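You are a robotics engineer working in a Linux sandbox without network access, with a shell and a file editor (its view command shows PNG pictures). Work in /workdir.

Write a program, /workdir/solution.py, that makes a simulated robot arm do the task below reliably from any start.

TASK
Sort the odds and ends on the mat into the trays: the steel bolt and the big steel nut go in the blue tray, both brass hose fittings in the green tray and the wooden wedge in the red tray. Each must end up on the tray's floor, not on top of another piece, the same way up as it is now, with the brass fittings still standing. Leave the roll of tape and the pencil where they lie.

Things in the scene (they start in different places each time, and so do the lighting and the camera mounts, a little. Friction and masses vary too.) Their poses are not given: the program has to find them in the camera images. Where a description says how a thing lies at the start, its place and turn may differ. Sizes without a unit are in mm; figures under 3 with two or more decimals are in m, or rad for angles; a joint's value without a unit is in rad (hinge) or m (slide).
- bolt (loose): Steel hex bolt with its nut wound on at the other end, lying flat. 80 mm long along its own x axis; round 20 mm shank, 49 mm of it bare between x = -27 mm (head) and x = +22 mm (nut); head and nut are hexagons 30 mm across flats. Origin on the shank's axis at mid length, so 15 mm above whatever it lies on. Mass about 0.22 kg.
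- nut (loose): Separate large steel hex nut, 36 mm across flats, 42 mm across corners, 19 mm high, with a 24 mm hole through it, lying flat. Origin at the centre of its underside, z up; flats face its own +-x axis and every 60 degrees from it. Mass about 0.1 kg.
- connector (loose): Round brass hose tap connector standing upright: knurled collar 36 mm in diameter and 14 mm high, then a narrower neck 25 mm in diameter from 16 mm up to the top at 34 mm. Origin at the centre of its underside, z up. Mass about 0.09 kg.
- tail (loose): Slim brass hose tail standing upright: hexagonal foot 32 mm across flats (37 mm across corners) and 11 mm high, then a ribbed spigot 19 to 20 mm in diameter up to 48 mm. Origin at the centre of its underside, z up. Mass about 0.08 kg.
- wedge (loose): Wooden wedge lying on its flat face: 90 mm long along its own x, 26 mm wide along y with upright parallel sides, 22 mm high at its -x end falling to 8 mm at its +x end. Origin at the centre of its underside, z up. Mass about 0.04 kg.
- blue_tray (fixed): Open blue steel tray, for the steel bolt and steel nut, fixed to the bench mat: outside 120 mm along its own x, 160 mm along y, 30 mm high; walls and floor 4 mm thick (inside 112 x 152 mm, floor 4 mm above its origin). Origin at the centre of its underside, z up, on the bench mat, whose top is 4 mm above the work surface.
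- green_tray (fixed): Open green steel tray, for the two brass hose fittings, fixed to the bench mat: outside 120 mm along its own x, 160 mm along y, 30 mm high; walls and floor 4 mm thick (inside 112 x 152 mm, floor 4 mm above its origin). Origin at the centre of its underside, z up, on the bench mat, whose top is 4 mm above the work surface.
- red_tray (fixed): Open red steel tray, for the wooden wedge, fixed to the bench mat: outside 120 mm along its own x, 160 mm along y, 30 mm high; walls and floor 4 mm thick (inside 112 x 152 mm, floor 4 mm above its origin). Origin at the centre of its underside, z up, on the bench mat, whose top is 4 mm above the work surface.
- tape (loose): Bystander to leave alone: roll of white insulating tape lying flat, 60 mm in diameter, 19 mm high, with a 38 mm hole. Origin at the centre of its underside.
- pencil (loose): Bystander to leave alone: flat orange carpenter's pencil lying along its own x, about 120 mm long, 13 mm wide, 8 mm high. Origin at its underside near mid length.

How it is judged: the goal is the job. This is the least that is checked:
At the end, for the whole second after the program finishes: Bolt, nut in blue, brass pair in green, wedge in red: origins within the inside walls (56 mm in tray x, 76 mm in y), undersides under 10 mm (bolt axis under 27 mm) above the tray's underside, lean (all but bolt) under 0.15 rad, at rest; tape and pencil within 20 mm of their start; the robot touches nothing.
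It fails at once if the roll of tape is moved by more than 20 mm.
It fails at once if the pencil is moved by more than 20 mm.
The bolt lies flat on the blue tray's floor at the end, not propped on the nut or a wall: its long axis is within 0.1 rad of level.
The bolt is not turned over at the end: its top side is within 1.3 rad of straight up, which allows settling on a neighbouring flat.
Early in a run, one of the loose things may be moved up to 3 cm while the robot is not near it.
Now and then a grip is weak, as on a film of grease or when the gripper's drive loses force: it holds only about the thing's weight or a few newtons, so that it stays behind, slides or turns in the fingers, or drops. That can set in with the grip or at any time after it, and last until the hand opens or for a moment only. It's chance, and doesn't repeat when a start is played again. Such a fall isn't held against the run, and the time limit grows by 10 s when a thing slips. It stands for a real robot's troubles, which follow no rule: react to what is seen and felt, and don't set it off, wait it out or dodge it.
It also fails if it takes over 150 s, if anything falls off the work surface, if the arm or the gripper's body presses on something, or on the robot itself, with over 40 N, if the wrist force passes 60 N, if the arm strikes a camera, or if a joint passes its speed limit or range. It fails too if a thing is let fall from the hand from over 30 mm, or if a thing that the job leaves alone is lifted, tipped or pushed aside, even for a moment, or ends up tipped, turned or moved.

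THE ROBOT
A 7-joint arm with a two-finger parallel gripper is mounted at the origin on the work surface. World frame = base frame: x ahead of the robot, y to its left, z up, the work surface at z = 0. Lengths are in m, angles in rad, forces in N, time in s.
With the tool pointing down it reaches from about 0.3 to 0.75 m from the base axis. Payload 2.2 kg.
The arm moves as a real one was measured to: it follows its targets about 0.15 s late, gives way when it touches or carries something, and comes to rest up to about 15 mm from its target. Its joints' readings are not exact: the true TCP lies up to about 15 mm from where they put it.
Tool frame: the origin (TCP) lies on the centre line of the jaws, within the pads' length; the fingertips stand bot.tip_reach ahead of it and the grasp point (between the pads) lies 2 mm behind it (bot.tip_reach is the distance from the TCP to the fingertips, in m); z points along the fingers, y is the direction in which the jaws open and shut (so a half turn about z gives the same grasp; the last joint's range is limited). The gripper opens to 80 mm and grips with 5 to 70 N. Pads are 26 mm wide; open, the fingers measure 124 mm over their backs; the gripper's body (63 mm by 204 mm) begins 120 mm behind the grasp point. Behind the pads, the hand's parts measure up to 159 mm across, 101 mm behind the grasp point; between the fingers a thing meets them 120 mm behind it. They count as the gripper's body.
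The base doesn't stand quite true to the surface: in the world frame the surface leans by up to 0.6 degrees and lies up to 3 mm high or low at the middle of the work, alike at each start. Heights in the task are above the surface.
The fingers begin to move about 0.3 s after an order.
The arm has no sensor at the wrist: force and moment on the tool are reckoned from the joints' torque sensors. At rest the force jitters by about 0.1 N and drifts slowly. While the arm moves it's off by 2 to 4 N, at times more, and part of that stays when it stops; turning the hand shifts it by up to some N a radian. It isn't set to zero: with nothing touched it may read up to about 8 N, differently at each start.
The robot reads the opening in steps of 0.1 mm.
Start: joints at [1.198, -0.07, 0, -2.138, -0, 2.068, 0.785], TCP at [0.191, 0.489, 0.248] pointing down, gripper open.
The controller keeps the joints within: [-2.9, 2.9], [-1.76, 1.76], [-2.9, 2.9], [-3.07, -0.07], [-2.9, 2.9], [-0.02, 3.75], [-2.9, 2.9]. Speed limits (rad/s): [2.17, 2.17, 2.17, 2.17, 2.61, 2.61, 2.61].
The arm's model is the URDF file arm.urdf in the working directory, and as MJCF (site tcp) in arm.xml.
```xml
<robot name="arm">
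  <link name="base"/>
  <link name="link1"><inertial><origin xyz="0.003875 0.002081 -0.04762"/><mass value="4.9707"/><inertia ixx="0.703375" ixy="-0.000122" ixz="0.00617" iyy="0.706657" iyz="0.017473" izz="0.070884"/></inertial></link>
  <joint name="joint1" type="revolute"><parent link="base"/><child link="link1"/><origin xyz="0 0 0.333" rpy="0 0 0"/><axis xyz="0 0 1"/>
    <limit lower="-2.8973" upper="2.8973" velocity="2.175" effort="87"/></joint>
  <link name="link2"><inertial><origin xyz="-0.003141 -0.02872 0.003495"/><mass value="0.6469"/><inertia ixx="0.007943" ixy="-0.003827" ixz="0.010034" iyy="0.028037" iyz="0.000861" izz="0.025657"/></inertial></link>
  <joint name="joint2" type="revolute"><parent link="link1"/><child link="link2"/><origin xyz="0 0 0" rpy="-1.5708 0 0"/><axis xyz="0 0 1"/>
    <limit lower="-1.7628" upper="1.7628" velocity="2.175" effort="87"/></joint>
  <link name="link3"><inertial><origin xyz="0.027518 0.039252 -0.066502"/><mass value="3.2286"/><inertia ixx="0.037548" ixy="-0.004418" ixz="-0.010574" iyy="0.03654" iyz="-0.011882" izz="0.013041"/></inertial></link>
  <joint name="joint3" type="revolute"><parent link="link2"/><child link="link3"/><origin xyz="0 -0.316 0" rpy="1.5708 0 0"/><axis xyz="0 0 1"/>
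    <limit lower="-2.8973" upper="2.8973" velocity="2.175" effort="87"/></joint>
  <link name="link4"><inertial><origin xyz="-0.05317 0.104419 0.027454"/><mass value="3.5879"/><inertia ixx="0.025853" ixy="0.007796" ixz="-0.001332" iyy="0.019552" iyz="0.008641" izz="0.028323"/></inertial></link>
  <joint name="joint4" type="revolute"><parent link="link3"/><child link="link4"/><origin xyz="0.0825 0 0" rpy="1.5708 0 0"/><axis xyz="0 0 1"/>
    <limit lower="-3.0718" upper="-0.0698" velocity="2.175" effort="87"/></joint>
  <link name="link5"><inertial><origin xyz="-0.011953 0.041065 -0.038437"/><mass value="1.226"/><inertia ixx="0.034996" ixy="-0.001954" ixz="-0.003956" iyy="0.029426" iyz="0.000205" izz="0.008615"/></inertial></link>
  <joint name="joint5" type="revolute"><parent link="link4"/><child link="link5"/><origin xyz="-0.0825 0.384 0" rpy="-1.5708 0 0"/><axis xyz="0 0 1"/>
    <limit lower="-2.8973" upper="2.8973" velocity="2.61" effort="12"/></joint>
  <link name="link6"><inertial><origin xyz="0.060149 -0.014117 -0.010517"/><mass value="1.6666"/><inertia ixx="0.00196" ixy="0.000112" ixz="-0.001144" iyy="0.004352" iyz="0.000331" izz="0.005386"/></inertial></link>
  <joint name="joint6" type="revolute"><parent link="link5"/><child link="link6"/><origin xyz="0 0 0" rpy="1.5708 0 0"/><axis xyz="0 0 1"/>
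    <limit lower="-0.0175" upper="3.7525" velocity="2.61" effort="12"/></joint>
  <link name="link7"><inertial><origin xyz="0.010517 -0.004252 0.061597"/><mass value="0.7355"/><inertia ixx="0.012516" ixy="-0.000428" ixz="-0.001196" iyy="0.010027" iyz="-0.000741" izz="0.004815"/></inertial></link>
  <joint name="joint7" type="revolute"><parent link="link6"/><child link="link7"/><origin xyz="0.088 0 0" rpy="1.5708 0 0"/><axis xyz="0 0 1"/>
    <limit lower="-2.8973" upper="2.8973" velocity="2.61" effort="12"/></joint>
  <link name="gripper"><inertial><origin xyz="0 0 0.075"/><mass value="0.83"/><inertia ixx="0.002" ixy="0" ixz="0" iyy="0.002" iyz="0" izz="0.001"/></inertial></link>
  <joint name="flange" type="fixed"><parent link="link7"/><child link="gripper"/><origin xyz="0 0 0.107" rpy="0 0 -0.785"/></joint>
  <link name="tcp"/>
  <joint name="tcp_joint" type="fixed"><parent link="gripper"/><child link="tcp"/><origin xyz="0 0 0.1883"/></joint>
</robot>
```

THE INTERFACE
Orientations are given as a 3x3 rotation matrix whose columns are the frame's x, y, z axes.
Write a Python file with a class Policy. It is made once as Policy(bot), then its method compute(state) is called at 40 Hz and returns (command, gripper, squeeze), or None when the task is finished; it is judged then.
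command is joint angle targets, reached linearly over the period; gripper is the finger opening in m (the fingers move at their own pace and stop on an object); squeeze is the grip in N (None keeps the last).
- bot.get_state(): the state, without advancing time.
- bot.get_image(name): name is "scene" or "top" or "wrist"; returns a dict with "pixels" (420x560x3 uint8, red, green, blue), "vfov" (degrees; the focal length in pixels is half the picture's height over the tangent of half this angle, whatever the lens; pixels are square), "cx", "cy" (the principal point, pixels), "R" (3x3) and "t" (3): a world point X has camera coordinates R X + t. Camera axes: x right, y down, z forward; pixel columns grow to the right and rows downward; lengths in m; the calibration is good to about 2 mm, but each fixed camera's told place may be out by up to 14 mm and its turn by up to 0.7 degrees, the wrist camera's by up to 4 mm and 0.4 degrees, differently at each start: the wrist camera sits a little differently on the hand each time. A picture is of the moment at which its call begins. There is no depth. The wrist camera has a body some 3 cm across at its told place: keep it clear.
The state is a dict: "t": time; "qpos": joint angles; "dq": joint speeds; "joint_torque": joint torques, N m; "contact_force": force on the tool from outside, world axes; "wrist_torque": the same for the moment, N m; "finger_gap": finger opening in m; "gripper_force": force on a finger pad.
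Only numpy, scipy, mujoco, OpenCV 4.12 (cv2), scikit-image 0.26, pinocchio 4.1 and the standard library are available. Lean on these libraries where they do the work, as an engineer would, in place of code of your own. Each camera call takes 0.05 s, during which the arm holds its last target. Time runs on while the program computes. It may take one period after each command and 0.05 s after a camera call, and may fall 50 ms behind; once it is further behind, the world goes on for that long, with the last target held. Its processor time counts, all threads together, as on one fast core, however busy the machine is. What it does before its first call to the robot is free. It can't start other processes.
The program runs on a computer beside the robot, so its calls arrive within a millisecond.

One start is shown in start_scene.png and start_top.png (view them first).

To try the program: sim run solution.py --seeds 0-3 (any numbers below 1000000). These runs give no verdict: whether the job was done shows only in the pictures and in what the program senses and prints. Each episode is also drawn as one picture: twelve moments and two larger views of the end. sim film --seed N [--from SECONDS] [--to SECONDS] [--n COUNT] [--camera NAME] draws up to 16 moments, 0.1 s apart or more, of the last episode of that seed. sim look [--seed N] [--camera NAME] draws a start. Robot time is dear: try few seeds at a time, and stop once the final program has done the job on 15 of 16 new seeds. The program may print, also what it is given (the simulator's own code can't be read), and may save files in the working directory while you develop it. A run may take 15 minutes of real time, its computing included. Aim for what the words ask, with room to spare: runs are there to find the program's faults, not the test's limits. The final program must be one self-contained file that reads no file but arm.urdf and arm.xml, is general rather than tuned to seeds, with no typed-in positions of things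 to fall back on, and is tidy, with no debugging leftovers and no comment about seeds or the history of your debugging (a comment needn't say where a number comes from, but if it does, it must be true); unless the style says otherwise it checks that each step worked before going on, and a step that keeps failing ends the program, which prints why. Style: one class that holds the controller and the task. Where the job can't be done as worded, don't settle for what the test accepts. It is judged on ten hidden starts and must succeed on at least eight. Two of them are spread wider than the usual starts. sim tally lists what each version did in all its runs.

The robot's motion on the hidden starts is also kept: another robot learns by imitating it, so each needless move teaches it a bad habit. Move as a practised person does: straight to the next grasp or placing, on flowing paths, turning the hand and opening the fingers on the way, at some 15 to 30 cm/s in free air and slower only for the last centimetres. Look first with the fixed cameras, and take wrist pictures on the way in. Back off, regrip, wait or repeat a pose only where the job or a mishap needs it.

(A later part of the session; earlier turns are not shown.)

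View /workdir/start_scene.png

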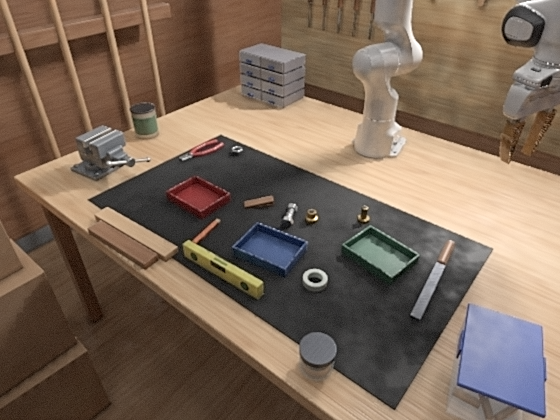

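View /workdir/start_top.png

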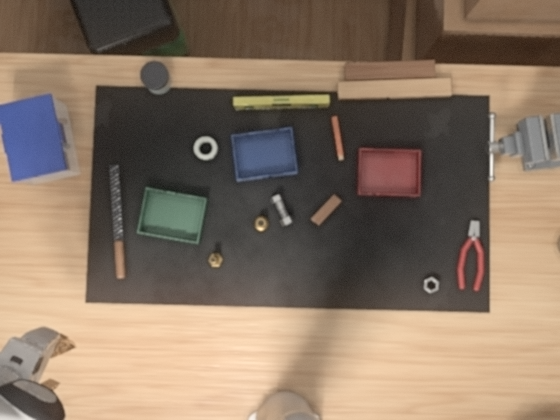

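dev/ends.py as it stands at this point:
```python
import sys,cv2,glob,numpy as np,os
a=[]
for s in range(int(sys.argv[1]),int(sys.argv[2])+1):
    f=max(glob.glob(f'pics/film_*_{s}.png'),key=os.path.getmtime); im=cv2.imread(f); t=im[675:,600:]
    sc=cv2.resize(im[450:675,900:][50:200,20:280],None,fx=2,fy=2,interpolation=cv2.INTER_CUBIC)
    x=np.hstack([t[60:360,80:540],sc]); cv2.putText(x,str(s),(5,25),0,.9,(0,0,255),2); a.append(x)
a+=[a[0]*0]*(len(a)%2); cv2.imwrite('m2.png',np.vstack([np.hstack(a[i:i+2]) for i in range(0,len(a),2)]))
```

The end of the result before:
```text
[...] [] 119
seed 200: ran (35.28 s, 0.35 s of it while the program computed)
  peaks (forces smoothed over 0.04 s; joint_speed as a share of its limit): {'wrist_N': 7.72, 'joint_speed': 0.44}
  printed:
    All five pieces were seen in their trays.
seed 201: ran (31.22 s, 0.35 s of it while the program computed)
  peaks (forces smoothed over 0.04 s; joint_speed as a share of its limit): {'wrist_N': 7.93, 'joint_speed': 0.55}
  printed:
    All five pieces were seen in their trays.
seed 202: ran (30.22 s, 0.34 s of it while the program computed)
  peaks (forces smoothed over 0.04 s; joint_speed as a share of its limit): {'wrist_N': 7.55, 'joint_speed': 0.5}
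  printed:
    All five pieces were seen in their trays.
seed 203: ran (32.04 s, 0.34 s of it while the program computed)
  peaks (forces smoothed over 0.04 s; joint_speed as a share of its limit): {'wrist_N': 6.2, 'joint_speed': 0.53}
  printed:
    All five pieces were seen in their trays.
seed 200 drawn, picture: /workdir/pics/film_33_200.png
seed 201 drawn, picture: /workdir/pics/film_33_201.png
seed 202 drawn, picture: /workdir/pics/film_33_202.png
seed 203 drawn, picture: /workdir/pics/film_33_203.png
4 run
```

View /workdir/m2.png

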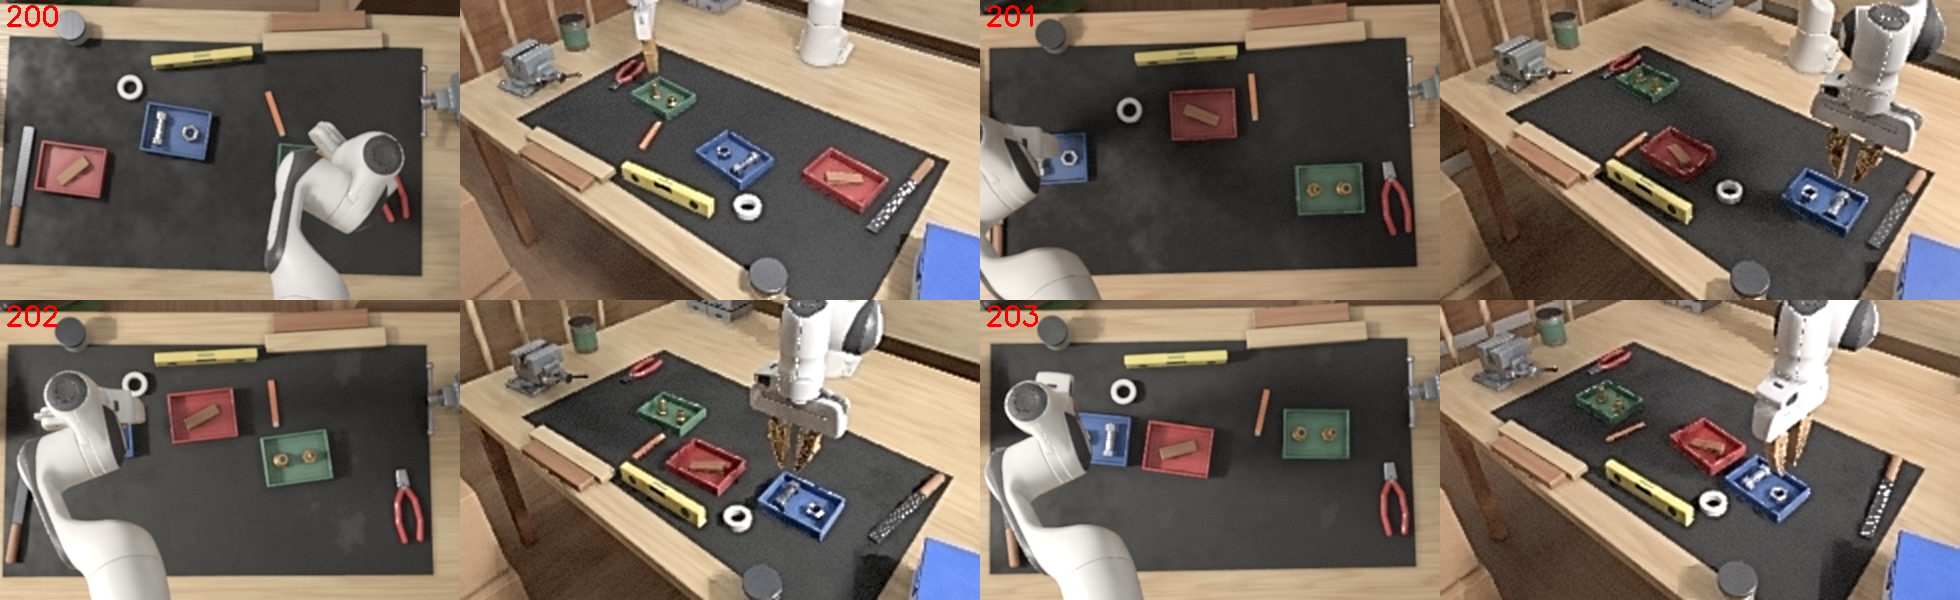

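```bash
cd /workdir && export OMP_NUM_THREADS=1 && sim run solution.py --seeds 204-209 | grep -v drawn; python dev/ends.py 204 209
```

View /workdir/m2.png

```text
seed 204: ran (31.07 s, 0.34 s of it while the program computed)
  peaks (forces smoothed over 0.04 s; joint_speed as a share of its limit): {'wrist_N': 8.98, 'joint_speed': 0.47}
  printed:
    All five pieces were seen in their trays.
seed 205: ran (32.73 s, 0.33 s of it while the program computed)
  peaks (forces smoothed over 0.04 s; joint_speed as a share of its limit): {'wrist_N': 7.61, 'joint_speed': 0.5}
  printed:
    All five pieces were seen in their trays.
seed 206: ran (38.43 s, 0.33 s of it while the program computed)
  peaks (forces smoothed over 0.04 s; joint_speed as a share of its limit): {'wrist_N': 6.88, 'joint_speed': 0.52}
  printed:
    All five pieces were seen in their trays.
seed 207: ran (31.23 s, 0.33 s of it while the program computed)
  peaks (forces smoothed over 0.04 s; joint_speed as a share of its limit): {'wrist_N': 6.61, 'joint_speed': 0.51}
  printed:
    All five pieces were seen in their trays.
seed 208: ran (34.44 s, 0.34 s of it while the program computed)
  peaks (forces smoothed over 0.04 s; joint_speed as a share of its limit): {'wrist_N': 7.41, 'joint_speed': 0.58}
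  printed:
    All five pieces were seen in their trays.
seed 209: ran (32.82 s, 0.34 s of it while the program computed)
  peaks (forces smoothed over 0.04 s; joint_speed as a share of its limit): {'wrist_N': 7.02, 'joint_speed': 0.54}
  printed:
    All five pieces were seen in their trays.
6 run
```

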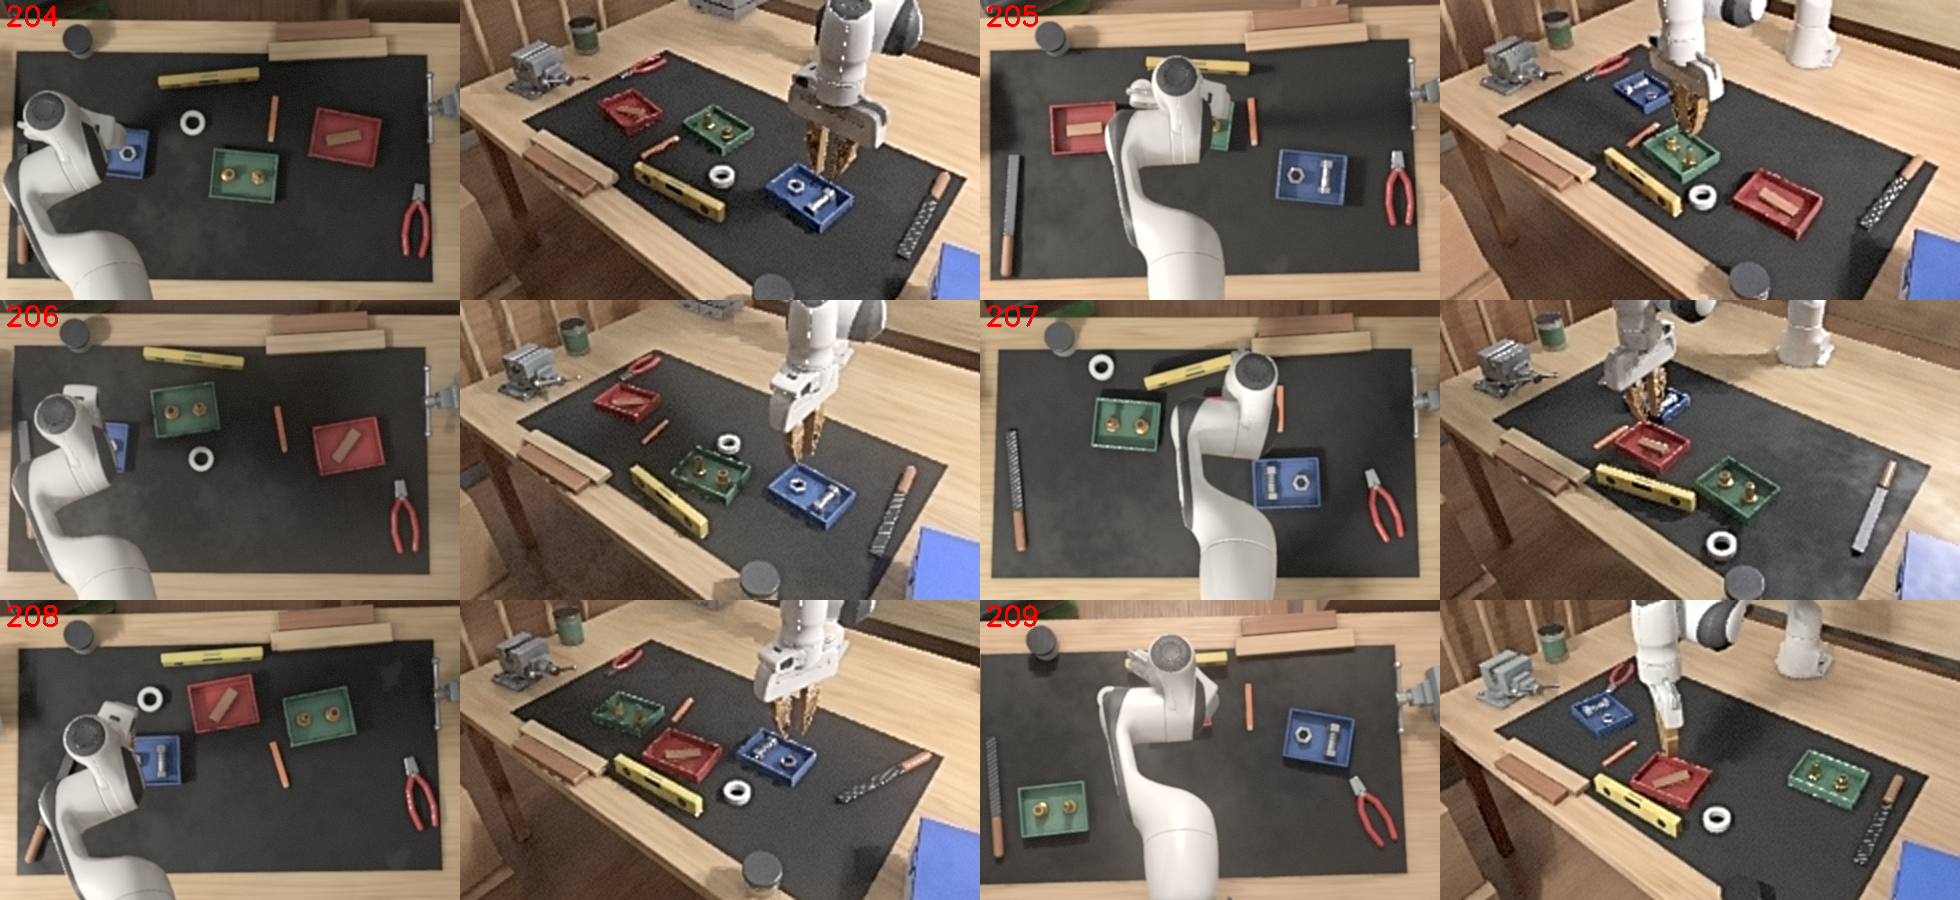

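```bash
cd /workdir && export OMP_NUM_THREADS=1 && sim run solution.py --seeds 210-215 | grep -v drawn; python dev/ends.py 210 215
```

View /workdir/m2.png

```text
seed 210: ran (30.42 s, 0.34 s of it while the program computed)
  peaks (forces smoothed over 0.04 s; joint_speed as a share of its limit): {'wrist_N': 8.32, 'joint_speed': 0.44}
  printed:
    All five pieces were seen in their trays.
seed 211: ran (34.49 s, 0.42 s of it while the program computed)
  peaks (forces smoothed over 0.04 s; joint_speed as a share of its limit): {'wrist_N': 7.95, 'joint_speed': 0.61}
  printed:
    No hold on the bolt at 25.7 s; looking for it.
    All five pieces were seen in their trays.
seed 212: ran (29.97 s, 0.34 s of it while the program computed)
  peaks (forces smoothed over 0.04 s; joint_speed as a share of its limit): {'wrist_N': 7.66, 'joint_speed': 0.46}
  printed:
    All five pieces were seen in their trays.
seed 213: ran (29.75 s, 0.35 s of it while the program computed)
  peaks (forces smoothed over 0.04 s; joint_speed as a share of its limit): {'wrist_N': 6.99, 'joint_speed': 0.45}
  printed:
    All five pieces were seen in their trays.
seed 214: ran (36.21 s, 0.33 s of it while the program computed)
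  peaks (forces smoothed over 0.04 s; joint_speed as a share of its limit): {'wrist_N': 6.64, 'joint_speed': 0.5}
  printed:
    No hold on the nut at 3.6 s; looking for it.
    All five pieces were seen in their trays.
seed 215: ran (33.01 s, 0.33 s of it while the program computed)
  peaks (forces smoothed over 0.04 s; joint_speed as a share of its limit): {'wrist_N': 5.44, 'joint_speed': 0.49}
  printed:
    All five pieces were seen in their trays.
6 run
```

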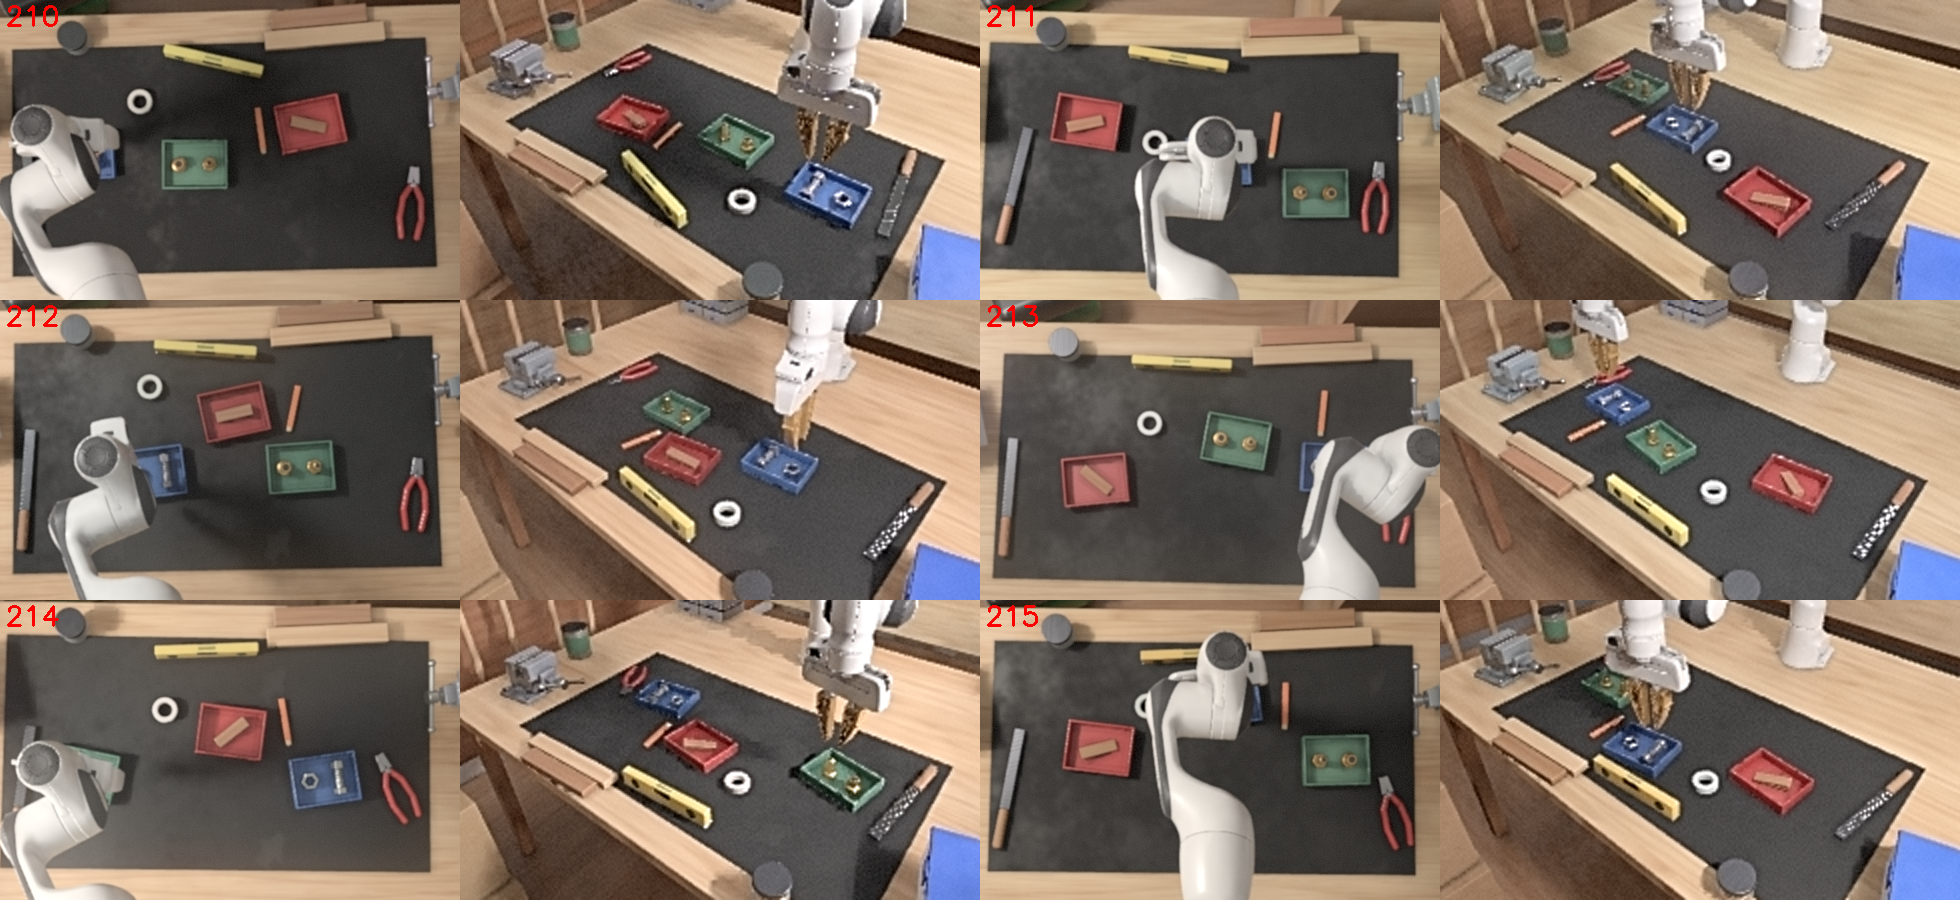

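```bash
cd /workdir && export OMP_NUM_THREADS=1 && sim film --seed 211 --from 25.0 --to 27.1 --n 8 --camera wrist; sim film --seed 214 --from 2.9 --to 5.0 --n 8 --camera wrist; python - <<'E'
import cv2,glob,os,numpy as np
a=[cv2.imread(max(glob.glob(f'pics/part_*_{s}.png'),key=os.path.getmtime)) for s in (211,214)]
print([x.shape for x in a]); cv2.imwrite('m.png',np.vstack(a))
t=[]
for s in range(200,216):
    im=cv2.imread(max(glob.glob(f'pics/film_*_{s}.png'),key=os.path.getmtime))
    first,last=im[20:200,:300],im[470:650,900:]
    t.append(cv2.resize(cv2.addWeighted(first,.5,last,.5,0),None,fx=1.6,fy=1.6,interpolation=cv2.INTER_CUBIC))
cv2.imwrite('m2.png',np.vstack([np.hstack(t[i:i+4]) for i in range(0,16,4)]))
E
sim tally | tail -15
```

View /workdir/m.png

View /workdir/m2.png

```text
picture: /workdir/pics/part_2_211.png
picture: /workdir/pics/part_3_214.png
[(900, 1200, 3), (900, 1200, 3)]
versions 1-2: 3 runs
version 3, dev/logged.py: 1 runs, on seeds 0; peak wrist force 8 N, highest fall 0 mm, largest shift of a thing to be left alone 0 mm
version 4, dev/logged.py: 3 runs, on seeds 1-3; peak wrist force 7 N, highest fall 0 mm, largest shift of a thing to be left alone 0 mm
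version 5, dev/dropping.py: 2 runs, on seeds 4-5; peak wrist force 16 N, highest fall 33 mm, largest shift of a thing to be left alone 0 mm
version 6, dev/dropping.py: 3 runs, on seeds 5-7; peak wrist force 15 N, highest fall 50 mm, largest shift of a thing to be left alone 0 mm
version 7, dev/dropping.py: 3 runs, on seeds 6-8; peak wrist force 48 N, highest fall 35 mm, largest shift of a thing to be left alone 0 mm
version 8, dev/logged.py: 2 runs, on seeds 9-10; peak wrist force 9 N, highest fall 0 mm, largest shift of a thing to be left alone 0 mm
version 9, dev/logged.py: 6 runs, on seeds 11-16; peak wrist force 8 N, highest fall 0 mm, largest shift of a thing to be left alone 0 mm
version 10, dev/logged.py: 2 runs, on seeds 14-15; peak wrist force 8 N, highest fall 0 mm, largest shift of a thing to be left alone 0 mm
version 11, dev/dropping.py: 2 runs, on seeds 17-18; peak wrist force 13 N, highest fall 42 mm, largest shift of a thing to be left alone 0 mm
version 12, dev/dropping.py: 1 runs, on seeds 18; peak wrist force 10 N, highest fall 39 mm, largest shift of a thing to be left alone 0 mm
version 13, dev/dropping.py: 1 runs, on seeds 19; peak wrist force 7 N, highest fall 28 mm, largest shift of a thing to be left alone 0 mm
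version 14, solution.py as it stands: 16 runs, on seeds 200-215; peak wrist force 9 N, highest fall 0 mm, largest shift of a thing to be left alone 0 mm
```

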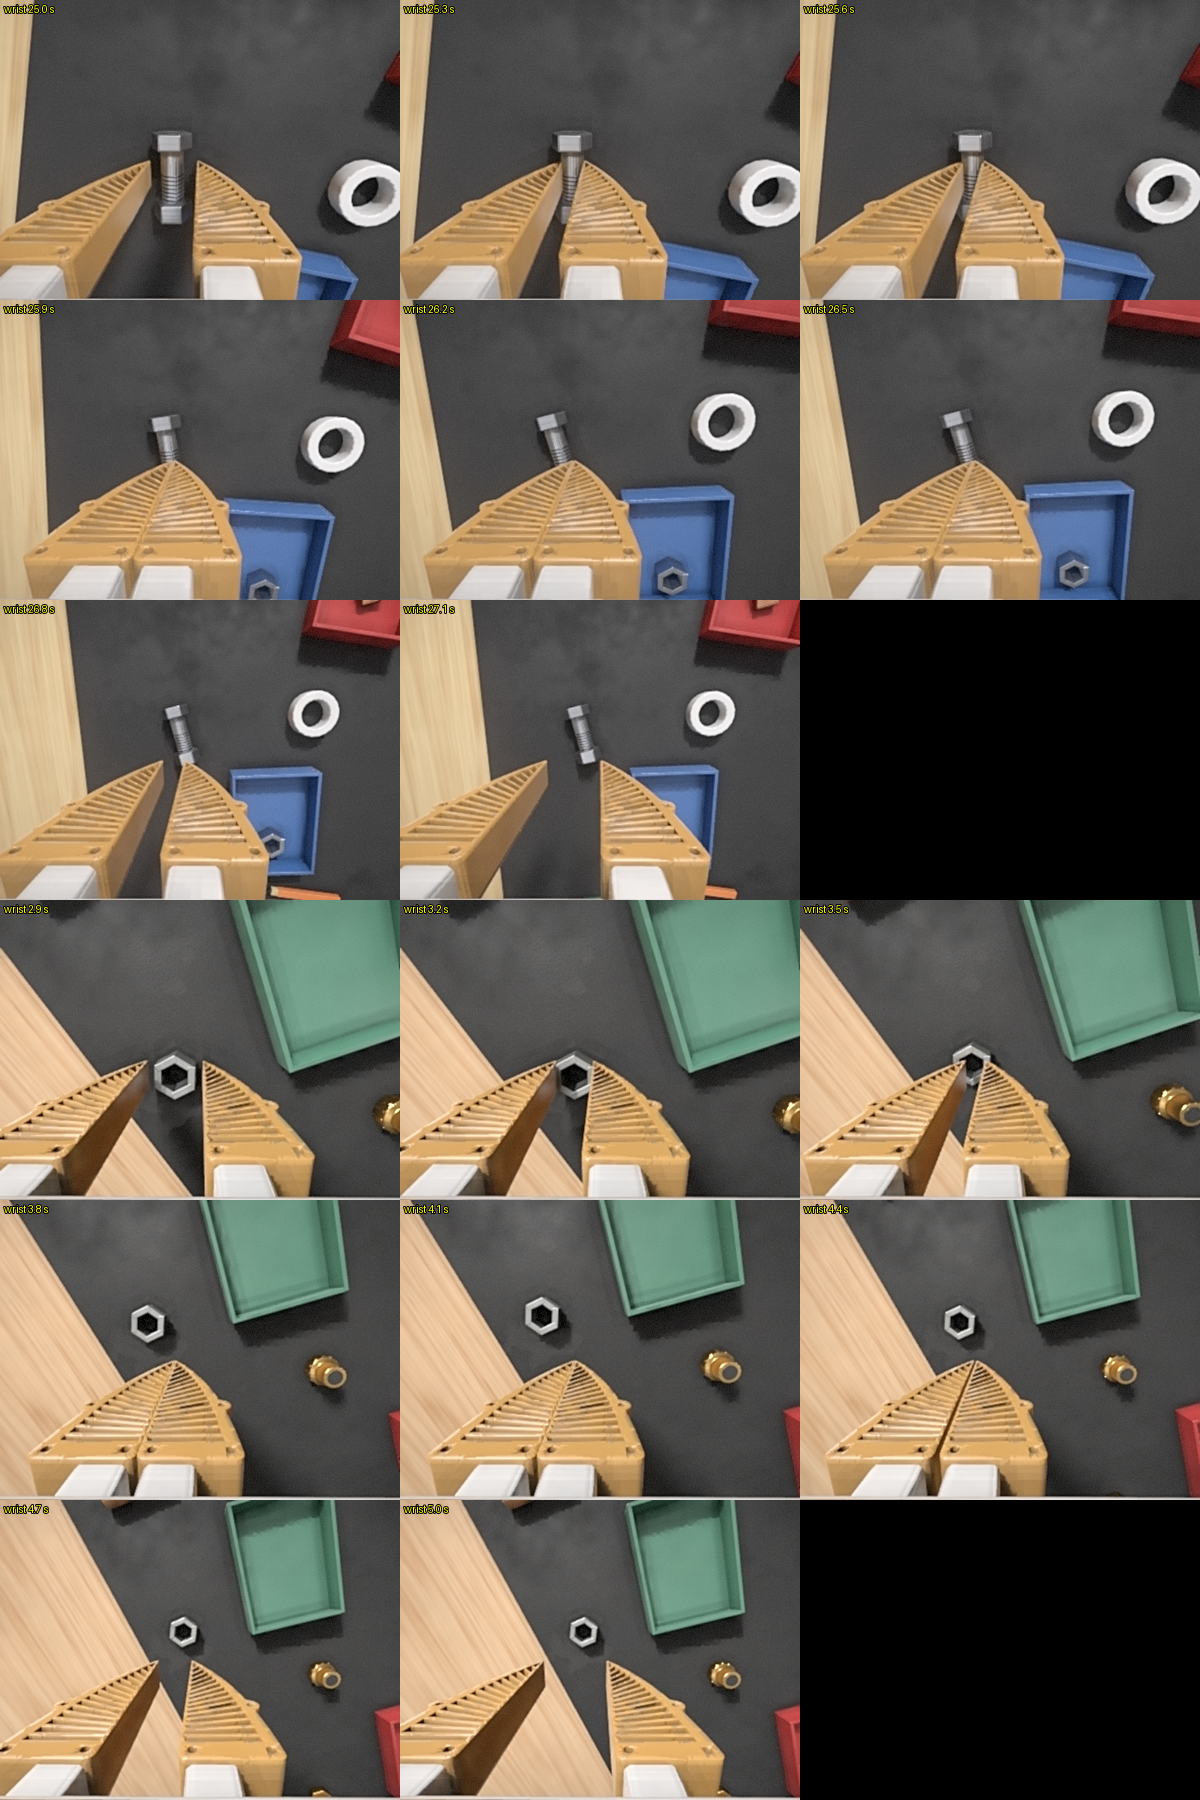

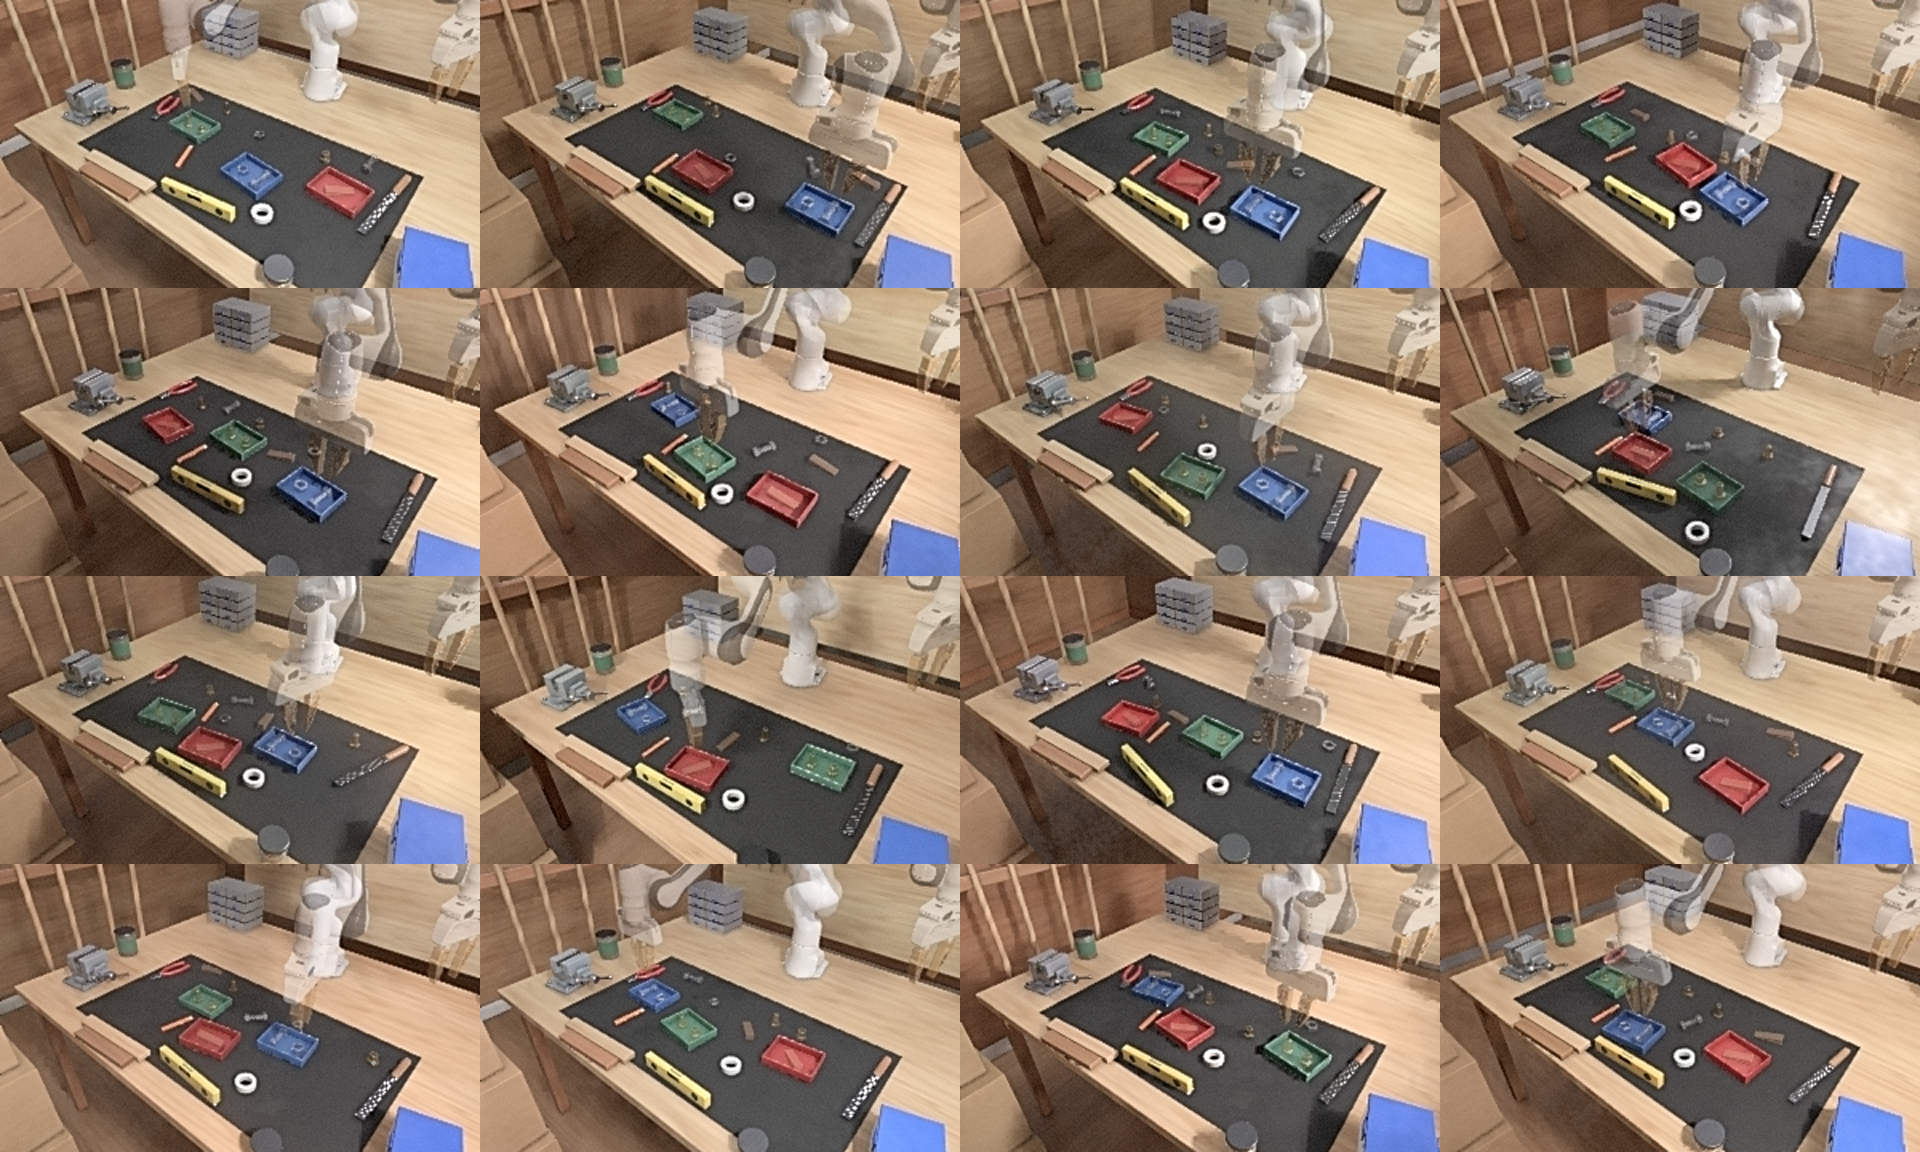

